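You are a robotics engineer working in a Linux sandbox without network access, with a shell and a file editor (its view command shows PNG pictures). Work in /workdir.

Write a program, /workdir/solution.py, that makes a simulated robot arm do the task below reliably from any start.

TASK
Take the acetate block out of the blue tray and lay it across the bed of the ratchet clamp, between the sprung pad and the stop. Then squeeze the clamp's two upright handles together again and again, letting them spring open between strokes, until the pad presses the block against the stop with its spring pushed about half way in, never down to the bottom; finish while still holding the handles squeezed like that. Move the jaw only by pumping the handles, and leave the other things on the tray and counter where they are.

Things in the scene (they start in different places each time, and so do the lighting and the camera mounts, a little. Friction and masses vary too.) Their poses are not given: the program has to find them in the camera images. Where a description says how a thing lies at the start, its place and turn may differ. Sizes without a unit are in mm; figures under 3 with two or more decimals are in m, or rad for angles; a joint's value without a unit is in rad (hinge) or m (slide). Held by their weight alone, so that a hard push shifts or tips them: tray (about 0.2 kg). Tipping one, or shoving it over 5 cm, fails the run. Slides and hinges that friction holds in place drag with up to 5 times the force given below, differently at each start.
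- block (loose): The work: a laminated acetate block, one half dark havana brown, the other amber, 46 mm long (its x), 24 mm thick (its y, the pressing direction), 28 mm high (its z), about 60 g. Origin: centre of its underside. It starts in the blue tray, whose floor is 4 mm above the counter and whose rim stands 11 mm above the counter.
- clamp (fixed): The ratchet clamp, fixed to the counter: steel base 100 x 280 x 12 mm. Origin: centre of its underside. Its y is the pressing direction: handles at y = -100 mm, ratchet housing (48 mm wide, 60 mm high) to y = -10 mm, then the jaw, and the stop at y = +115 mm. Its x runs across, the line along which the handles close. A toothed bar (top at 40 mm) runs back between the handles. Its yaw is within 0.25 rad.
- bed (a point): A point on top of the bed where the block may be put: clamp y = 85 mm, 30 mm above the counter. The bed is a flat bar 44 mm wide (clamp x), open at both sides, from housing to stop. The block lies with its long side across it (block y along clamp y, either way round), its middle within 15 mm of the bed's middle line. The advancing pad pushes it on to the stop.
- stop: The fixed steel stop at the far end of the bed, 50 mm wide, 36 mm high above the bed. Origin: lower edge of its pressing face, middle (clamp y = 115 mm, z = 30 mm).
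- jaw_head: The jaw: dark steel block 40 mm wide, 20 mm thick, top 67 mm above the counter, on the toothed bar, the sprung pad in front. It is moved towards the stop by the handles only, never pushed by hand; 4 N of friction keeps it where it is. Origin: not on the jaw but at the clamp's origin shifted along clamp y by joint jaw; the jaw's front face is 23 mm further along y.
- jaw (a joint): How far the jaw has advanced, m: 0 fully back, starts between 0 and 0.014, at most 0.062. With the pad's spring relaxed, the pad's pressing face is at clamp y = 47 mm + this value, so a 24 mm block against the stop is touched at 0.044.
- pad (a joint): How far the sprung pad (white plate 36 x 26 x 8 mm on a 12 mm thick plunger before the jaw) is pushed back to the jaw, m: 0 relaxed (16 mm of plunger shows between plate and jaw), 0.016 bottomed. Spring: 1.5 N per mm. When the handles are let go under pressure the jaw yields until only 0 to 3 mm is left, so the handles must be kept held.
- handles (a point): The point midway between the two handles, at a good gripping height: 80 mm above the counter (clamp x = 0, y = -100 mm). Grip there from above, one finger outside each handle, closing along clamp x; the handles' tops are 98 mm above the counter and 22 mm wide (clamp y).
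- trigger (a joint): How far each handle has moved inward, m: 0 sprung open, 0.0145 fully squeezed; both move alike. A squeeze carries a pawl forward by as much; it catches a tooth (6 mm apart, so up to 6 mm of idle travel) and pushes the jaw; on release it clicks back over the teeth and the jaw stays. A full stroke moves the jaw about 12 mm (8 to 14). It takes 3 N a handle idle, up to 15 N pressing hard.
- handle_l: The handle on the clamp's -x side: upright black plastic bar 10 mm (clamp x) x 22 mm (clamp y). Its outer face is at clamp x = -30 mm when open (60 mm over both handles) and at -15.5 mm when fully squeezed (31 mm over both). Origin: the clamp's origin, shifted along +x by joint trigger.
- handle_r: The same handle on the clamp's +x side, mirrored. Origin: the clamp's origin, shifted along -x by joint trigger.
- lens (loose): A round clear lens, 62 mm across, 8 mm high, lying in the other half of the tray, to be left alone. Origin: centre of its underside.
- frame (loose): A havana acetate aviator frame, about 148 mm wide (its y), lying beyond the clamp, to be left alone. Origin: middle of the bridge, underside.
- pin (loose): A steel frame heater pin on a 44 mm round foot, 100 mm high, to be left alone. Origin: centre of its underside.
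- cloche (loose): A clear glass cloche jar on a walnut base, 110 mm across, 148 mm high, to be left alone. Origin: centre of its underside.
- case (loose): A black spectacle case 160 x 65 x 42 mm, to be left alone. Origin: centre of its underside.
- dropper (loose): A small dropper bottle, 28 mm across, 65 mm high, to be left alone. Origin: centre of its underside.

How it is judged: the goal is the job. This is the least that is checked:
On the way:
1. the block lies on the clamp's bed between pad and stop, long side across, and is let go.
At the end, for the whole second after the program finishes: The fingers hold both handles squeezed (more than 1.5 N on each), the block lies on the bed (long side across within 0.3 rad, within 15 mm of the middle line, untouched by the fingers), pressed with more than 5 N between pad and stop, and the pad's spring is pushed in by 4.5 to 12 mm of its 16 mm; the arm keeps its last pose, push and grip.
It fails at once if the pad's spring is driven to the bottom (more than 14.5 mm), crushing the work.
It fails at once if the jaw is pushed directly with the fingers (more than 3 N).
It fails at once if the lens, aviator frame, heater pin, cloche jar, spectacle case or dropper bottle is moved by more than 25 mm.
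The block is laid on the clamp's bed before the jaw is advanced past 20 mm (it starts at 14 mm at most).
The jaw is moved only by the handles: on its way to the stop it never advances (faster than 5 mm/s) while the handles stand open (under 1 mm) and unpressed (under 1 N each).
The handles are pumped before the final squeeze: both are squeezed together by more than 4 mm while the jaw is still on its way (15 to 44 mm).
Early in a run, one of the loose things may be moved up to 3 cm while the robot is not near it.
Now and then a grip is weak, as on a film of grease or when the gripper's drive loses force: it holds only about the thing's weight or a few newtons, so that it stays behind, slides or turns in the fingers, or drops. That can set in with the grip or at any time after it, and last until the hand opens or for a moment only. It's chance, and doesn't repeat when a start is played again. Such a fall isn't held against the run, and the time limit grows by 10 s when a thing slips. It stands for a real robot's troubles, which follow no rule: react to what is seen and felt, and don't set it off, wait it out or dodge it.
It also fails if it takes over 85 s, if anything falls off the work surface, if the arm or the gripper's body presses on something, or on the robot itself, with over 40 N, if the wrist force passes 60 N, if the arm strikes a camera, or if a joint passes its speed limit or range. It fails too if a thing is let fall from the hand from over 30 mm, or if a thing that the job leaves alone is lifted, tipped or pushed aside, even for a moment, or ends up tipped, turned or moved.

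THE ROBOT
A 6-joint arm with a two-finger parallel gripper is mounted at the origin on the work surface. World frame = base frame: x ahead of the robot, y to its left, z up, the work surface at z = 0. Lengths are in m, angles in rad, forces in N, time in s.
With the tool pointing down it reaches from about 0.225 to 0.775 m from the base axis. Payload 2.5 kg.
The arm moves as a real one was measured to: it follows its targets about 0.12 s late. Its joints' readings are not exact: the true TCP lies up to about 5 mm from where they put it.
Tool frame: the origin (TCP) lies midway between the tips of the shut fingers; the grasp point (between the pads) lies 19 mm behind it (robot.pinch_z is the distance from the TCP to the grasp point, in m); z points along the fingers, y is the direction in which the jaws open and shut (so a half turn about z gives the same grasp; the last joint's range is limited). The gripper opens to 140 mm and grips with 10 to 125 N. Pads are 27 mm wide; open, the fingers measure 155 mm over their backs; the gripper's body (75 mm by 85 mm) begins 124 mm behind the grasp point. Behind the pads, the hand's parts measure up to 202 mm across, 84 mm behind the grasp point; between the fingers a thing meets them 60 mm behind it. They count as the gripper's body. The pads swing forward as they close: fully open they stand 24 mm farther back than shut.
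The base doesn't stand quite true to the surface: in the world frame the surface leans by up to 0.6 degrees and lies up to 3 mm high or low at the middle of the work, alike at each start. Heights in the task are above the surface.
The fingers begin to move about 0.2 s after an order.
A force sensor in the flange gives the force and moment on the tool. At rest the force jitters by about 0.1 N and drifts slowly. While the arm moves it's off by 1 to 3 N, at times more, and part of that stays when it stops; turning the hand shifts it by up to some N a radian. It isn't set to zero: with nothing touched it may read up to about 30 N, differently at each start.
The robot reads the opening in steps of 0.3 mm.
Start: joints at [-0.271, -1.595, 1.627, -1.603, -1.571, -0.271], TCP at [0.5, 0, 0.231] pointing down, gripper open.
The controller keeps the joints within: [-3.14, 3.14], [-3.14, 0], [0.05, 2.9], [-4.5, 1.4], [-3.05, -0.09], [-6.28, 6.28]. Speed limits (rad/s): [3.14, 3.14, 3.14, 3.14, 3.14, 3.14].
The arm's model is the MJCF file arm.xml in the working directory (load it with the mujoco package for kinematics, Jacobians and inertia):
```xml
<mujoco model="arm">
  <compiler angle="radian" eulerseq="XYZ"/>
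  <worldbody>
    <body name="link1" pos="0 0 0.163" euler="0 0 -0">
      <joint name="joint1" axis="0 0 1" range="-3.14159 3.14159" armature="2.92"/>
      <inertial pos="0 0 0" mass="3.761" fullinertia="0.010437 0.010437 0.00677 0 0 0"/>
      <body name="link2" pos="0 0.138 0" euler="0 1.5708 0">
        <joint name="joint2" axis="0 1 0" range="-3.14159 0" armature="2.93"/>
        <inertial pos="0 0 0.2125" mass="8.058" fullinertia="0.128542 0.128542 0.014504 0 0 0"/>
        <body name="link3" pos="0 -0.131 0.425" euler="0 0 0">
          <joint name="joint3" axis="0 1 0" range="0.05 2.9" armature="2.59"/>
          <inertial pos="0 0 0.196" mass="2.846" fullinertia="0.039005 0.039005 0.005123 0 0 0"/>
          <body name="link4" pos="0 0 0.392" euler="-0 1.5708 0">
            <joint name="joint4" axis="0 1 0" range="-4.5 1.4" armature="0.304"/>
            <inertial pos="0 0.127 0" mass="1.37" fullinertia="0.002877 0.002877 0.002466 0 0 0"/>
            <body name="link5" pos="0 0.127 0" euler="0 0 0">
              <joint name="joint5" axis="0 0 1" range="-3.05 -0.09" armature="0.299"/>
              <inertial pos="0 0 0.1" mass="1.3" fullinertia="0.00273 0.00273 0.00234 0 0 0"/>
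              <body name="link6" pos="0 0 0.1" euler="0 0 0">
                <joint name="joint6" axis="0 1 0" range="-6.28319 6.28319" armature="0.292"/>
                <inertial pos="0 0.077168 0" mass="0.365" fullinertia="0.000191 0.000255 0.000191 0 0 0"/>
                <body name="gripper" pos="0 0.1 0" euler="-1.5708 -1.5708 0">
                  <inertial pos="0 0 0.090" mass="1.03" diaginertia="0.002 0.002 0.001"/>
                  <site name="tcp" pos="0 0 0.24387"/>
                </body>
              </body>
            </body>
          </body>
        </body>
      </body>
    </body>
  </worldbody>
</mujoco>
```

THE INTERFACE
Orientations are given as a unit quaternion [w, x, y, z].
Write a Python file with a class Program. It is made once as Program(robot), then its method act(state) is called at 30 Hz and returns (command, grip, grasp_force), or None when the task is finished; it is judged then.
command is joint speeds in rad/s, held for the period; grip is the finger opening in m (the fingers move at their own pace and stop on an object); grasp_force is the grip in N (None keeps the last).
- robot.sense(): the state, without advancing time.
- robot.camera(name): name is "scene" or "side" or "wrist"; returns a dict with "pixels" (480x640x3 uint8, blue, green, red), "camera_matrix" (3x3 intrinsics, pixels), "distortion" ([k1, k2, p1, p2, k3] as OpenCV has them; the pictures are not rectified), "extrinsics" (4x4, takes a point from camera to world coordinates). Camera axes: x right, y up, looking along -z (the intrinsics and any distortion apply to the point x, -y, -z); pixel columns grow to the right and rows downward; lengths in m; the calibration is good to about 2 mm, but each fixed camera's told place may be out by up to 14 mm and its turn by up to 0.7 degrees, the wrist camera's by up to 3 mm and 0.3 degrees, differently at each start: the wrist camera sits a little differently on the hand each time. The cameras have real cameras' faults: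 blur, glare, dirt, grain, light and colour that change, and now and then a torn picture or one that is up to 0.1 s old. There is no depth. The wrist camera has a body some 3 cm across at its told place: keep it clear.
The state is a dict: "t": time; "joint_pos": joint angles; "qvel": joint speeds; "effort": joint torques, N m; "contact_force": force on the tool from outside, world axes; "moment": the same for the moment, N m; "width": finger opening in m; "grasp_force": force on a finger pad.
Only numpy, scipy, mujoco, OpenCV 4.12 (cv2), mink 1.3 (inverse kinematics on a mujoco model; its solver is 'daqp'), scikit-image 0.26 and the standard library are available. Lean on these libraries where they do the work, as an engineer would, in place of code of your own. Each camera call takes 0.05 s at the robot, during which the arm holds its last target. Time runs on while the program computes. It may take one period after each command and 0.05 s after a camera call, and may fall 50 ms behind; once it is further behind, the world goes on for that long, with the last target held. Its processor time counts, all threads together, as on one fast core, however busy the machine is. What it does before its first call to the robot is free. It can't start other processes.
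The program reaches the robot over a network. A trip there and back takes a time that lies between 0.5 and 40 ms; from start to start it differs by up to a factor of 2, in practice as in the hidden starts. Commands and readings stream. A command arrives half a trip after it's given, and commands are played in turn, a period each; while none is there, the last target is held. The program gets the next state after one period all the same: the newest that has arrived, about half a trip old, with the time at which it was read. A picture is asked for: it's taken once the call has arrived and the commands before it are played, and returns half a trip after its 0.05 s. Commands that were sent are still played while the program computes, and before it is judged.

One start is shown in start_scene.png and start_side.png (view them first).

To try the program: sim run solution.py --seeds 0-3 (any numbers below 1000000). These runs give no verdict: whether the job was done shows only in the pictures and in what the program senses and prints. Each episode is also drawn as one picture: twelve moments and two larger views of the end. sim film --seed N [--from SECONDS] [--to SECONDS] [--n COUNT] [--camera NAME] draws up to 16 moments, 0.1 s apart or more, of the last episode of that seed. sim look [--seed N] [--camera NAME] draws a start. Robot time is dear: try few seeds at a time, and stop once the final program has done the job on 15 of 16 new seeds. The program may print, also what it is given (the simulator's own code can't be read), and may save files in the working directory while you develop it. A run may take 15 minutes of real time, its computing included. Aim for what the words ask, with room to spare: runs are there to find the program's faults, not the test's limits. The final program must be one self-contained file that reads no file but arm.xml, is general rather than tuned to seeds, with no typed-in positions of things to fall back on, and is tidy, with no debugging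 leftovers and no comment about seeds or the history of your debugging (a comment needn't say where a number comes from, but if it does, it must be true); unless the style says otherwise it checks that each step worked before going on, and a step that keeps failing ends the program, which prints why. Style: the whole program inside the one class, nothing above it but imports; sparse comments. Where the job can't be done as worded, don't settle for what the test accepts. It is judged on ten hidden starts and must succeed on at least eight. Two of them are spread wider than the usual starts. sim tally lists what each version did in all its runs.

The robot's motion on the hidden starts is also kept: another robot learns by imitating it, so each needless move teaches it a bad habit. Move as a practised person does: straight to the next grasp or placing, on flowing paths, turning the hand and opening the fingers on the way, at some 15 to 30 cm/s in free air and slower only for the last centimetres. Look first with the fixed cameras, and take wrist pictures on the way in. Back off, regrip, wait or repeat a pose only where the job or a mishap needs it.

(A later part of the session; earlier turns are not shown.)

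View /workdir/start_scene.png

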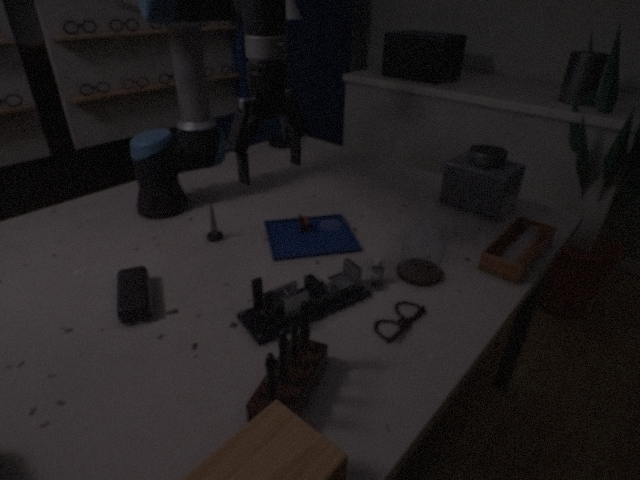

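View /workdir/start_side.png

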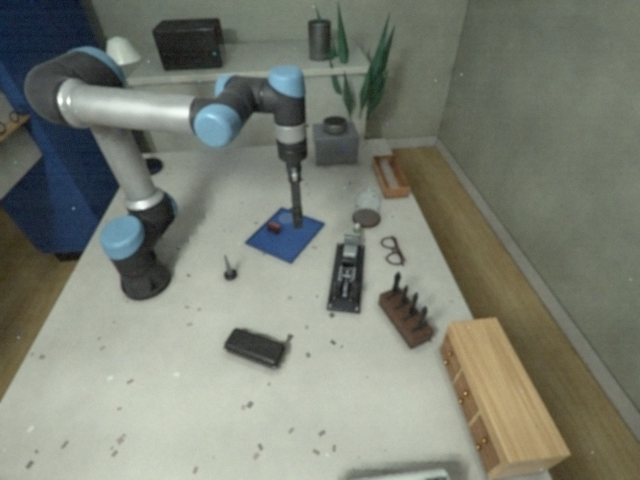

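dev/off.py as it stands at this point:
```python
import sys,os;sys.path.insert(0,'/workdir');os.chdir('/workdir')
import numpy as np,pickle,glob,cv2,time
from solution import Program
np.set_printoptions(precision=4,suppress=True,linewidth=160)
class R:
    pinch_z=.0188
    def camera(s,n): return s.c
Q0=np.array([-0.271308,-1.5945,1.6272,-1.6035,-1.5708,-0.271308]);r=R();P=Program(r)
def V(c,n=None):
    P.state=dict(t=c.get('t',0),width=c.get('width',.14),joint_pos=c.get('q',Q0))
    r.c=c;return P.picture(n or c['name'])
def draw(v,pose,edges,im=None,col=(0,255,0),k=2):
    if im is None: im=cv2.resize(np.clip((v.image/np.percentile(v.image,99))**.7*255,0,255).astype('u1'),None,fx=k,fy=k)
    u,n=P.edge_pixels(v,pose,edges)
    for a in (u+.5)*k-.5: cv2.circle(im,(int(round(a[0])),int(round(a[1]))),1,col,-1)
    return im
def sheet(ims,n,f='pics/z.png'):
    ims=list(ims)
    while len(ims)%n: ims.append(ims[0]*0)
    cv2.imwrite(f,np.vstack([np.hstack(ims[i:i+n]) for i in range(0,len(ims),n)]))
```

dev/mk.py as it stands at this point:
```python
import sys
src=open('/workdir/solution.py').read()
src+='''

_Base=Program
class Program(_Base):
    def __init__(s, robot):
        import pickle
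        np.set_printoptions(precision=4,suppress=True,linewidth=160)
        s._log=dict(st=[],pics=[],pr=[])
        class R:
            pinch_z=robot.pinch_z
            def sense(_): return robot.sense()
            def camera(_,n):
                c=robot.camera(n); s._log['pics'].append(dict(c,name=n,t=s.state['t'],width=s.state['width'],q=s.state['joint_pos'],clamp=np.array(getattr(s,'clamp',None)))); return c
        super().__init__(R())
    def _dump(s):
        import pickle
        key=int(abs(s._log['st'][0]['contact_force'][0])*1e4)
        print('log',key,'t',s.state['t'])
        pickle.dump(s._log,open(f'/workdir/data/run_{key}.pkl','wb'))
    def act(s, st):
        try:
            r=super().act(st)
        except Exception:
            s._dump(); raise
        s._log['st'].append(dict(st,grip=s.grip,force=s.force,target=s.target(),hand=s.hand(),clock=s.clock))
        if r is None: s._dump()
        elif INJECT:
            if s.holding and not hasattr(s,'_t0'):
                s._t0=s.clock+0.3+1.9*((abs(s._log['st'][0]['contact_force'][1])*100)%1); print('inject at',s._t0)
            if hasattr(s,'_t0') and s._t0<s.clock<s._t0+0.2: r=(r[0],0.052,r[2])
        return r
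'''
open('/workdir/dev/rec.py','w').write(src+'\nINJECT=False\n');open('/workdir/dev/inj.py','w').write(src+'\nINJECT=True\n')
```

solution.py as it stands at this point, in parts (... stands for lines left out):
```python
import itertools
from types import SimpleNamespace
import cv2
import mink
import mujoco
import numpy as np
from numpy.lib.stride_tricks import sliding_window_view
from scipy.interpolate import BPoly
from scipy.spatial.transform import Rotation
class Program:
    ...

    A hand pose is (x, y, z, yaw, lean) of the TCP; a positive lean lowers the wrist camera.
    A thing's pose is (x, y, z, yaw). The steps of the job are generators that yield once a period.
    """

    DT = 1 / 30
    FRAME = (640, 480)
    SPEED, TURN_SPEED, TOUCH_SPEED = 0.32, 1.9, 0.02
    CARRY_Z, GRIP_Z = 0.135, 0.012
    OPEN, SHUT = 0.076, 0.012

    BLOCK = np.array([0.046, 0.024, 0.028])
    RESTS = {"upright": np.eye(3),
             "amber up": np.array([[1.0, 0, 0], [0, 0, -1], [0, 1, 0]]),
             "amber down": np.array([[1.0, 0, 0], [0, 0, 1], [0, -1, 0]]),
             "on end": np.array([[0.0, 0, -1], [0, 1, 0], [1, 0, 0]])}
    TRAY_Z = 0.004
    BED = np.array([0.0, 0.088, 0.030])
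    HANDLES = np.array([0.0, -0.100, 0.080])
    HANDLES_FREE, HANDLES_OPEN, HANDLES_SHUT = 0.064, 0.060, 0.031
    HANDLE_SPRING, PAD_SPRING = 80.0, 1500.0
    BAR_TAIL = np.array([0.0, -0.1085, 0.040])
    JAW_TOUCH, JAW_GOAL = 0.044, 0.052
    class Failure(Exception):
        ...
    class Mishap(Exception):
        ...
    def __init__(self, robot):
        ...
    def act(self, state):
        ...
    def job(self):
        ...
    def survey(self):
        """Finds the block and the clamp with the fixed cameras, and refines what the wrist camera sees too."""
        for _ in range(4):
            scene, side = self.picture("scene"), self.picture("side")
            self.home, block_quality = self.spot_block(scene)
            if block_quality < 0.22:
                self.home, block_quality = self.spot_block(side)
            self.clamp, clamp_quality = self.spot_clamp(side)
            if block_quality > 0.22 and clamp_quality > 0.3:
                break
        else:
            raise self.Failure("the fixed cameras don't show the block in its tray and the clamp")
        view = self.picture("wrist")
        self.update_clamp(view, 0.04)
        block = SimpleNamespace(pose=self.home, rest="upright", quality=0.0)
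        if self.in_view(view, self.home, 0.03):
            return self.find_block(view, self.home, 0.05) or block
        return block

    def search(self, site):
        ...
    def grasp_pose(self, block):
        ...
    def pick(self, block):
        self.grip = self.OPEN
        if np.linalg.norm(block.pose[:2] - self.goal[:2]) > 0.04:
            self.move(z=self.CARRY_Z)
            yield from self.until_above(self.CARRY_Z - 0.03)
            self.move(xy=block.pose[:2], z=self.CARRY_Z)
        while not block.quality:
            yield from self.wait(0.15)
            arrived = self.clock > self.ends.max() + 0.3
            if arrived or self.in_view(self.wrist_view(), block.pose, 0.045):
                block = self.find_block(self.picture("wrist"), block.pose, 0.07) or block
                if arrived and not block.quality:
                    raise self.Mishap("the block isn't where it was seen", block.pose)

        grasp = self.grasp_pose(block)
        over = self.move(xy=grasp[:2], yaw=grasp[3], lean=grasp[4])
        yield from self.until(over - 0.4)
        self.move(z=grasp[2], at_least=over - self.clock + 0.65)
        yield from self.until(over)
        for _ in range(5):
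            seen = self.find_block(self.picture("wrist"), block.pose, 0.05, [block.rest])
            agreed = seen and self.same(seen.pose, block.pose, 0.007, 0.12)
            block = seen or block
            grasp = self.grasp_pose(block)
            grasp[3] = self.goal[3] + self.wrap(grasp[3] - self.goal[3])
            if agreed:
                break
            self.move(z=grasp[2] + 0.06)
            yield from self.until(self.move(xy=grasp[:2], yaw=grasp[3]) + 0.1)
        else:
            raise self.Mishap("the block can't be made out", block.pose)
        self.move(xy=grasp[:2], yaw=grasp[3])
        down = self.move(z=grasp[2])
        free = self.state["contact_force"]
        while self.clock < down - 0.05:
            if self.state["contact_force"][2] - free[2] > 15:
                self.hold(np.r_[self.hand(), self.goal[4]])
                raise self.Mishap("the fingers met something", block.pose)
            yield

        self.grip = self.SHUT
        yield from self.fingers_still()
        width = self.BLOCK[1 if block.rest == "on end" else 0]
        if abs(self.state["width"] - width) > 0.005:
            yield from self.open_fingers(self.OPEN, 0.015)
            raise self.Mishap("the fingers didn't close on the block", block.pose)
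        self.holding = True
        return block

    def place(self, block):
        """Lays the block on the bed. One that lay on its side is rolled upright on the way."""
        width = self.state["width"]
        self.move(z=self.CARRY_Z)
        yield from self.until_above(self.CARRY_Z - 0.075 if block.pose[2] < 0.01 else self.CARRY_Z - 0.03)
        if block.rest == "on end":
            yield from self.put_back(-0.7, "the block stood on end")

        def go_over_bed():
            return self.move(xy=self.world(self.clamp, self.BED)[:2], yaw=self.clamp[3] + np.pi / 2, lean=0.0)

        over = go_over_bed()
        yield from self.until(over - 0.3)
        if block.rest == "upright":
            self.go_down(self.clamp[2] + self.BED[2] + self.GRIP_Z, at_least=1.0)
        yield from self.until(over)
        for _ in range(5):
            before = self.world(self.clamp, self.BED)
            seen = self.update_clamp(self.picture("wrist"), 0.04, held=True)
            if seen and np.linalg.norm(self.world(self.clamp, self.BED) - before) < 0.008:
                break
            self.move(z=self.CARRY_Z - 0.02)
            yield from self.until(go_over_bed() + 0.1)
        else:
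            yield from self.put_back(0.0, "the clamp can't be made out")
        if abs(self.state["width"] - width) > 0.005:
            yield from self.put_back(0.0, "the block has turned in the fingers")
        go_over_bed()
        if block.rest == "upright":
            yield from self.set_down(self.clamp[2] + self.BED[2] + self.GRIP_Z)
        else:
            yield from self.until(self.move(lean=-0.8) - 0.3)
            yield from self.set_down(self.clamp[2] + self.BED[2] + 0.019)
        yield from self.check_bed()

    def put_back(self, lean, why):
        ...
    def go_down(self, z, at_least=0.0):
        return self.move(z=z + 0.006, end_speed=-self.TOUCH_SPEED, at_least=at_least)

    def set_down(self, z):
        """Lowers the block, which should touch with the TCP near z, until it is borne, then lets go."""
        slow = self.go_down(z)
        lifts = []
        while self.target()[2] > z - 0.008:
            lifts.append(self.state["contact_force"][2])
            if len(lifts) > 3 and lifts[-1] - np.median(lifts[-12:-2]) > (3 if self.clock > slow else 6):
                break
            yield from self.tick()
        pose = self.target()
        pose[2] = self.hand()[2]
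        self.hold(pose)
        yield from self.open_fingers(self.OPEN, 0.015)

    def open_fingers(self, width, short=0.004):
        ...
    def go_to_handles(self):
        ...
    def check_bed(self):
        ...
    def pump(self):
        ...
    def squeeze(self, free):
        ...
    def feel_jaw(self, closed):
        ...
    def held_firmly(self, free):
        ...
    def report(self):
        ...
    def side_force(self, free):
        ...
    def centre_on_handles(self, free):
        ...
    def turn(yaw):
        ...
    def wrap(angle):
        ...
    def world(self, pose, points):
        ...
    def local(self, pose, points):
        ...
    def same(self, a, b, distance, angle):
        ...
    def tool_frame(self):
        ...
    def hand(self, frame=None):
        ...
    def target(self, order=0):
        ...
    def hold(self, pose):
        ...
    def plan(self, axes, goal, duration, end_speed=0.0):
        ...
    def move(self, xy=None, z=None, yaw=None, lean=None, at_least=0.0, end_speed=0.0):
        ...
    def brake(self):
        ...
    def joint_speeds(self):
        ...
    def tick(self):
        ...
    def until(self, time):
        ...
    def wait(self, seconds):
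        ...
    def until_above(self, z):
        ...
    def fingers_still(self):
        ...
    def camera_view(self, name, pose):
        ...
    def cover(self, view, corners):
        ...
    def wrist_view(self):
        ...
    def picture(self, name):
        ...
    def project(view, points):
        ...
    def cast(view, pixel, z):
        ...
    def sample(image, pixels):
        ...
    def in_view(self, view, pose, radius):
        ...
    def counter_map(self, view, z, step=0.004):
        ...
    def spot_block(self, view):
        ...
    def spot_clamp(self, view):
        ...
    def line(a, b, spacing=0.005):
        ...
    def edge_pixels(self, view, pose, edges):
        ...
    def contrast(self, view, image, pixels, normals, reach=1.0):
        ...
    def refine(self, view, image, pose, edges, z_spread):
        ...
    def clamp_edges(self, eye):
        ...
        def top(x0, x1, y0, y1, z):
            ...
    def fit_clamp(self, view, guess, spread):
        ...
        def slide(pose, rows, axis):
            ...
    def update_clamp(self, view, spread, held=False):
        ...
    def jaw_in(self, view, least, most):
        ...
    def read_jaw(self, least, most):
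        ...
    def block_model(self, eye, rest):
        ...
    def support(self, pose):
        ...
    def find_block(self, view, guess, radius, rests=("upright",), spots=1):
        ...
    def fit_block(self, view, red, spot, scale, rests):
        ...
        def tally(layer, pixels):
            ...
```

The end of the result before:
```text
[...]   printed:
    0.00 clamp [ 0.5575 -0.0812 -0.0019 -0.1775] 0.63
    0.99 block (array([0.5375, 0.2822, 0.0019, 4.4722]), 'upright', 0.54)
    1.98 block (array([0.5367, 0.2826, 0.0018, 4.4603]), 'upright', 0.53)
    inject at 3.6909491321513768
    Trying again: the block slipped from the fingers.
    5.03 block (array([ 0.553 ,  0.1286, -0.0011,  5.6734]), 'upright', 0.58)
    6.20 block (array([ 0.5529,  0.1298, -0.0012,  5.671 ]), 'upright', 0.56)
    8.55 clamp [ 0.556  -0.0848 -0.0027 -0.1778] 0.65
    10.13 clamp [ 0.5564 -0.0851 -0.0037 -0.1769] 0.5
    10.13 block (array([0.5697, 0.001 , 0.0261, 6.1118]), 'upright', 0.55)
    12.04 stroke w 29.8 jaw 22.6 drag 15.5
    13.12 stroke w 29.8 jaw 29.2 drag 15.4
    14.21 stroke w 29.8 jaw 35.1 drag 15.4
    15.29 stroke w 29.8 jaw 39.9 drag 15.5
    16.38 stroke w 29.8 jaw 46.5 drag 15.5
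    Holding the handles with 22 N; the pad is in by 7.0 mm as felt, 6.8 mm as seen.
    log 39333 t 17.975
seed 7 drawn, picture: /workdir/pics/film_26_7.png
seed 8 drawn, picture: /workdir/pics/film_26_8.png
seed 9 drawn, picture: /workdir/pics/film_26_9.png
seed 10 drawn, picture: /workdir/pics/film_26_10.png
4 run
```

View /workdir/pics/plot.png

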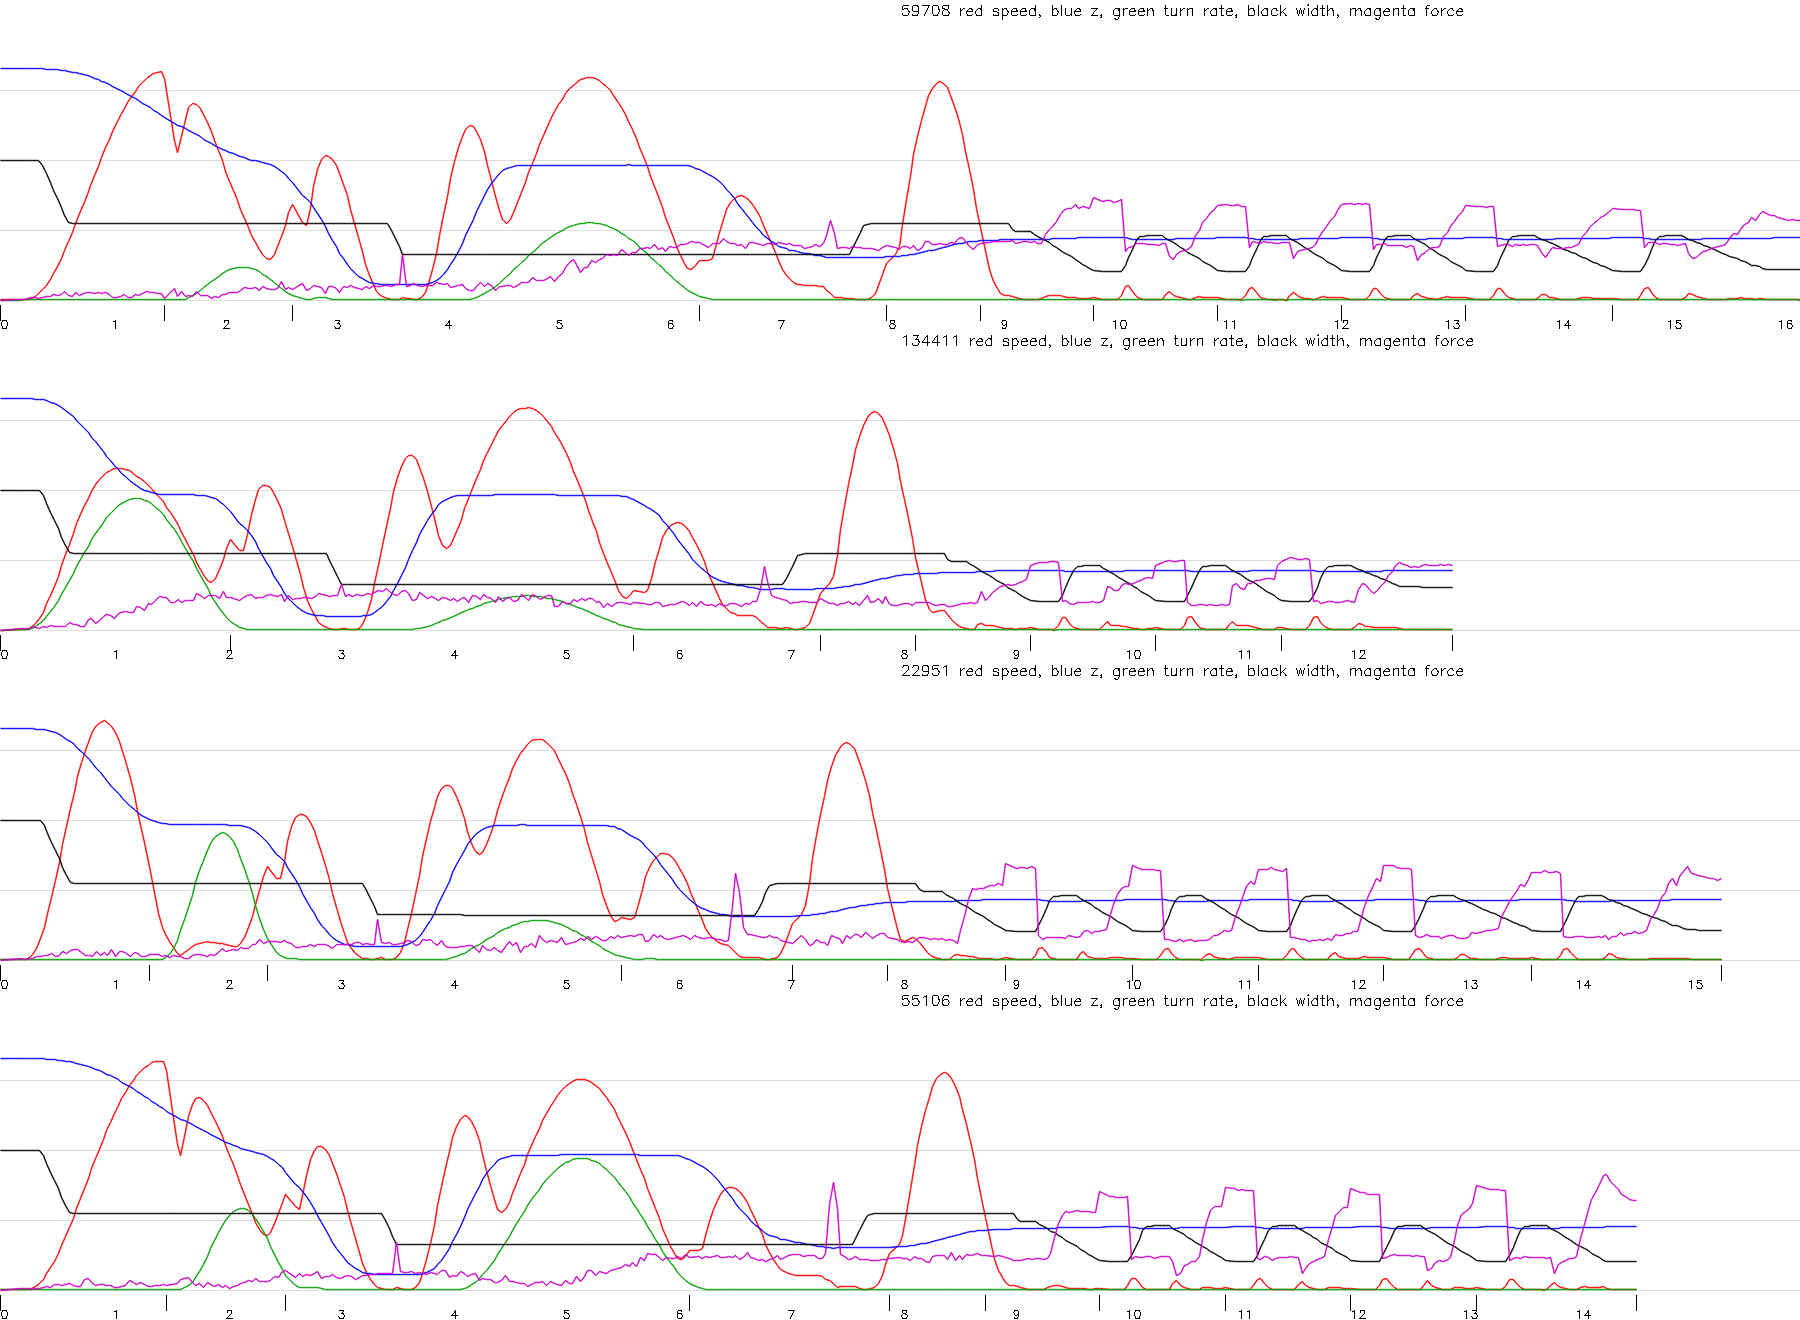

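```bash
cd /workdir; cat > dev/t5.py <<'E'
from off import *
import io,contextlib
o=[]
for key,ts in (('31323',(6.94,8.21,12.08)),('3484',(5.92,7.27,11.21)),('56701',(5.76,7.07,11.37)),('39333',(5.03,6.2,10.13))):
    d=pickle.load(open(f'data/run_{key}.pkl','rb'));P.lenses.clear();V(d['pics'][2]);P.home=P.spot_block(V(d['pics'][0]))[0]
    for t in ts:
        c=min(d['pics'],key=lambda c:abs(c['t']-t));v=V(c);im=c['pixels'].astype('f4');o.append(np.clip((im/np.percentile(im,99))**.7*255,0,255).astype('u1'))
sheet(o,3,'pics/t5.png')
E
python dev/t5.py
```

View /workdir/pics/t5.png

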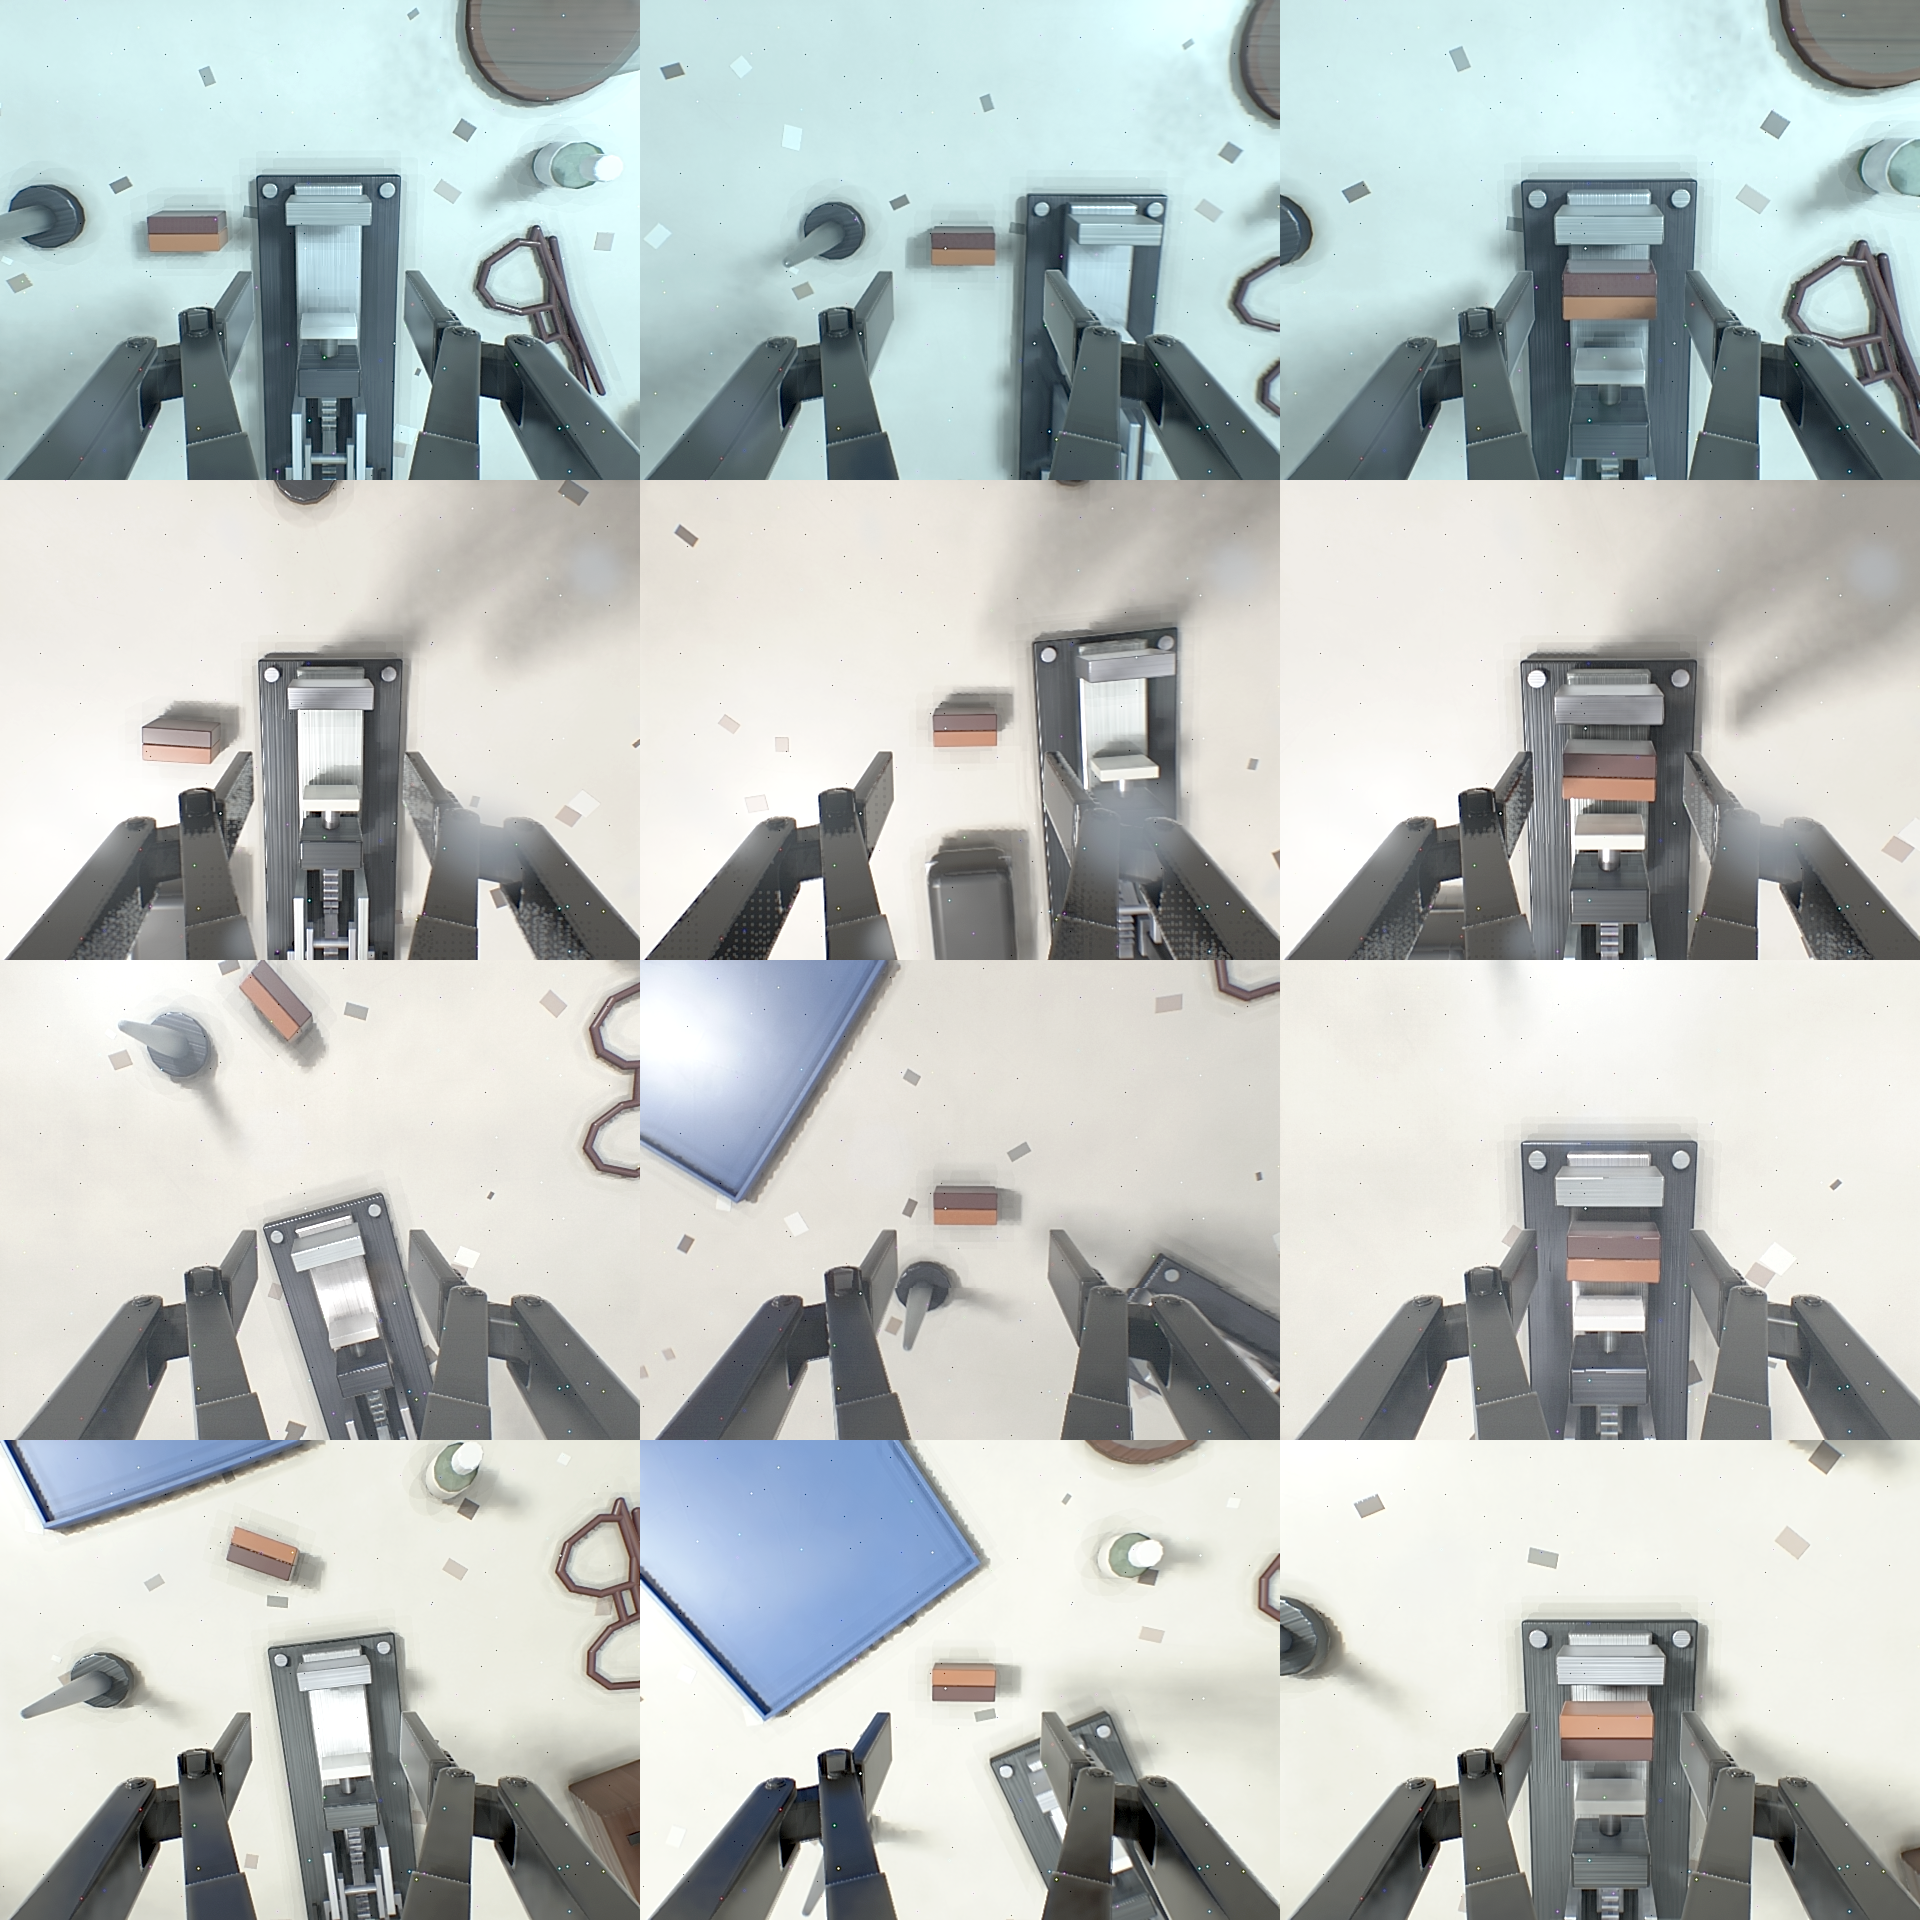

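```bash
cd /workdir; python - <<'E'
s=open('solution.py').read()
def rep(a,b,n=1):
    global s
    assert s.count(a)>=1,a
    s=s.replace(a,b)
rep('0.32, 1.9, 0.02','0.32, 1.9, 0.015')
rep('OPEN, SHUT = 0.076, 0.012','ASTRIDE, OPEN, SHUT = 0.076, 0.070, 0.012')
rep('''        yield from self.until(over - 0.3)
        if block.rest == "upright":
            self.go_down(self.clamp[2] + self.BED[2] + self.GRIP_Z, at_least=1.0)
        yield from self.until(over)
''','''        yield from self.until(over - 0.55)
        if block.rest == "upright" and self.clamp_refined:
            self.go_down(self.clamp[2] + self.BED[2] + self.GRIP_Z, at_least=1.15)
        yield from self.until(over - 0.1)
''')
rep('''        self.update_clamp(view, 0.04)
''','''        self.clamp_refined = self.update_clamp(view, 0.04)
''')
rep('z=z + 0.006, end_speed','z=z + 0.005, end_speed')
rep('''        pose[2] = self.hand()[2]
        self.hold(pose)
        yield from self.open_fingers(self.OPEN, 0.015)''','''        pose[2] = self.hand()[2] + 0.0003
        self.hold(pose)
        yield from self.open_fingers(self.ASTRIDE, 0.015)''')
rep('''        yield from self.until(over - 0.4)
        self.move(z=grasp[2], at_least=over - self.clock + 0.65)
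        yield from self.until(over)
''','''        yield from self.until(over - 0.55)
        self.move(z=grasp[2], at_least=over - self.clock + 0.7)
        yield from self.until(over - 0.05)
''')
rep('block.pose, 0.045)','block.pose, 0.03)')
open('solution.py','w').write(s)
s=open('dev/mk.py').read()
s+='''
open('/workdir/dev/tip.py','w').write(src+"""
INJECT=False
_B2=Program
class Program(_B2):
    done=False
    def grasp_pose(s,b):
        g=super().grasp_pose(b)
        if not s.done:
            s.end=int(abs(s._log['st'][0]['contact_force'][0])*1e4)%3==0 if s._log['st'] else int(abs(s.state['contact_force'][0])*1e4)%3==0
            if s.end:
                g[3]=s.wrap(g[3]+np.pi/2); s.BLOCK0=s.BLOCK
            g[4]=0.5; g[2]+=.003
        return g
    def fingers_still(s):
        yield from super().fingers_still()
        if not s.done:
            s.done=True; s.holding=True; print('tipping, on end:',s.end)
            s.move(z=s.CARRY_Z); yield from s.until_above(.1)
            yield from s.until(s.move(xy=s.home[:2],yaw=0.0,lean=-0.85))
            yield from s.set_down(s.home[2]+(0.028 if s.end else 0.019))
            raise s.Mishap('tipped for the test',s.home)
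""")
'''
open('dev/mk.py','w').write(s)
E
python dev/mk.py; sim run dev/tip.py --seeds 7,8,10,11 | grep -v stroke
```

```text
seed 7: ran (32.01 s, 0.55 s of it while the program computed)
  peaks (forces smoothed over 0.04 s; joint_speed as a share of its limit): {'wrist_N': 22.8, 'joint_speed': 0.83}
  printed:
    0.00 clamp [ 0.5769 -0.0272 -0.0002 -0.2334] 0.54
    1.32 block (array([0.5139, 0.3526, 0.0038, 1.2657]), 'upright', 0.55)
    2.58 block (array([0.5131, 0.3536, 0.0035, 1.2594]), 'upright', 0.61)
    tipping, on end: True
    Trying again: tipped for the test.
    9.03 block (array([ 0.496 ,  0.3703,  0.0036, -0.0133]), 'on end', 0.51)
    9.52 block (array([ 0.4963,  0.3703,  0.0037, -0.0062]), 'on end', 0.52)
    Trying again: the block stood on end.
    14.93 block (array([0.4825, 0.37  , 0.0036, 0.0042]), 'upright', 0.54)
    16.79 block (array([0.4827, 0.37  , 0.0033, 0.0114]), 'upright', 0.61)
    20.22 clamp [ 0.577  -0.029  -0.0022 -0.2369] 0.7
    21.73 clamp [ 0.5768 -0.0278 -0.002  -0.2334] 0.53
    21.73 block (array([0.597 , 0.0555, 0.0283, 6.0393]), 'upright', 0.59)
    Holding the handles with 21 N; the pad is in by 6.8 mm as felt, 6.8 mm as seen.
    log 31323 t 30.6583
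seed 8: ran (25.11 s, 0.27 s of it while the program computed)
  peaks (forces smoothed over 0.04 s; joint_speed as a share of its limit): {'wrist_N': 22.45, 'joint_speed': 0.83}
  printed:
    0.00 clamp [ 0.4379 -0.1666 -0.0006  0.1511] 0.5
    0.00 block (array([0.5083, 0.2679, 0.0033, 1.8616]), 'upright', 0.59)
    1.69 block (array([0.5061, 0.2692, 0.0029, 1.8536]), 'upright', 0.61)
    tipping, on end: False
    Trying again: tipped for the test.
    8.24 block (array([0.5281, 0.2458, 0.0031, 1.557 ]), 'amber up', 0.51)
    9.06 block (array([0.5283, 0.2458, 0.003 , 4.6992]), 'amber up', 0.53)
    12.54 clamp [ 0.4397 -0.1694 -0.0001  0.1518] 0.62
    15.86 clamp [ 0.4396 -0.1693 -0.0003  0.1523] 0.57
    15.86 block (array([ 0.4272, -0.0868,  0.0295,  0.1463]), 'upright', 0.63)
    16.75 clamp [ 0.441  -0.1713 -0.0002  0.1537] 0.24
    Holding the handles with 21 N; the pad is in by 6.7 mm as felt, 7.0 mm as seen.
    log 3484 t 23.7583
seed 10: ran (30.72 s, 0.54 s of it while the program computed)
  peaks (forces smoothed over 0.04 s; joint_speed as a share of its limit): {'wrist_N': 21.76, 'joint_speed': 0.83}
  printed:
    0.00 clamp [ 0.5575 -0.0812 -0.0019 -0.1775] 0.63
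    0.82 block (array([0.5378, 0.2824, 0.0019, 4.4721]), 'upright', 0.52)
    2.14 block (array([0.5353, 0.2793, 0.0018, 4.4739]), 'upright', 0.62)
    tipping, on end: True
    Trying again: tipped for the test.
    8.69 block (array([0.5345, 0.2952, 0.0018, 3.1424]), 'on end', 0.56)
    9.18 block (array([0.5343, 0.2953, 0.0019, 3.1364]), 'on end', 0.57)
    Trying again: the block stood on end.
    14.82 block (array([0.5221, 0.2954, 0.0018, 3.1454]), 'upright', 0.56)
    16.68 block (array([0.522 , 0.2918, 0.0016, 3.1494]), 'upright', 0.55)
    19.88 clamp [ 0.5561 -0.0847 -0.002  -0.1775] 0.65
    21.52 clamp [ 0.5565 -0.0849 -0.0036 -0.1763] 0.49
    21.52 block (array([0.5699, 0.0009, 0.0264, 2.9825]), 'upright', 0.49)
    Holding the handles with 22 N; the pad is in by 7.0 mm as felt, 6.8 mm as seen.
    log 39333 t 29.3667
seed 11: ran (25.07 s, 0.3 s of it while the program computed)
  peaks (forces smoothed over 0.04 s; joint_speed as a share of its limit): {'wrist_N': 21.61, 'joint_speed': 0.83}
  printed:
    0.00 clamp [ 0.4743 -0.1298 -0.0008 -0.2408] 0.54
    0.00 block (array([0.5019, 0.1759, 0.0031, 1.5313]), 'upright', 0.52)
    1.16 block (array([0.5007, 0.1775, 0.0028, 1.5074]), 'upright', 0.58)
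    tipping, on end: False
    Trying again: tipped for the test.
    7.78 block (array([0.4867, 0.1682, 0.0029, 1.5573]), 'amber up', 0.43)
    8.62 block (array([0.4867, 0.1682, 0.0028, 4.6858]), 'amber up', 0.44)
    11.44 clamp [ 0.4802 -0.1323 -0.0003 -0.2251] 0.46
    14.79 clamp [ 0.4778 -0.1309 -0.0019 -0.2401] 0.53
    14.79 block (array([ 0.501 , -0.0514,  0.0277,  6.0356]), 'upright', 0.56)
    Holding the handles with 22 N; the pad is in by 7.0 mm as felt, 7.3 mm as seen.
    log 86770 t 23.7167
seed 7 drawn, picture: /workdir/pics/film_30_7.png
seed 8 drawn, picture: /workdir/pics/film_30_8.png
seed 10 drawn, picture: /workdir/pics/film_30_10.png
seed 11 drawn, picture: /workdir/pics/film_30_11.png
4 run
```

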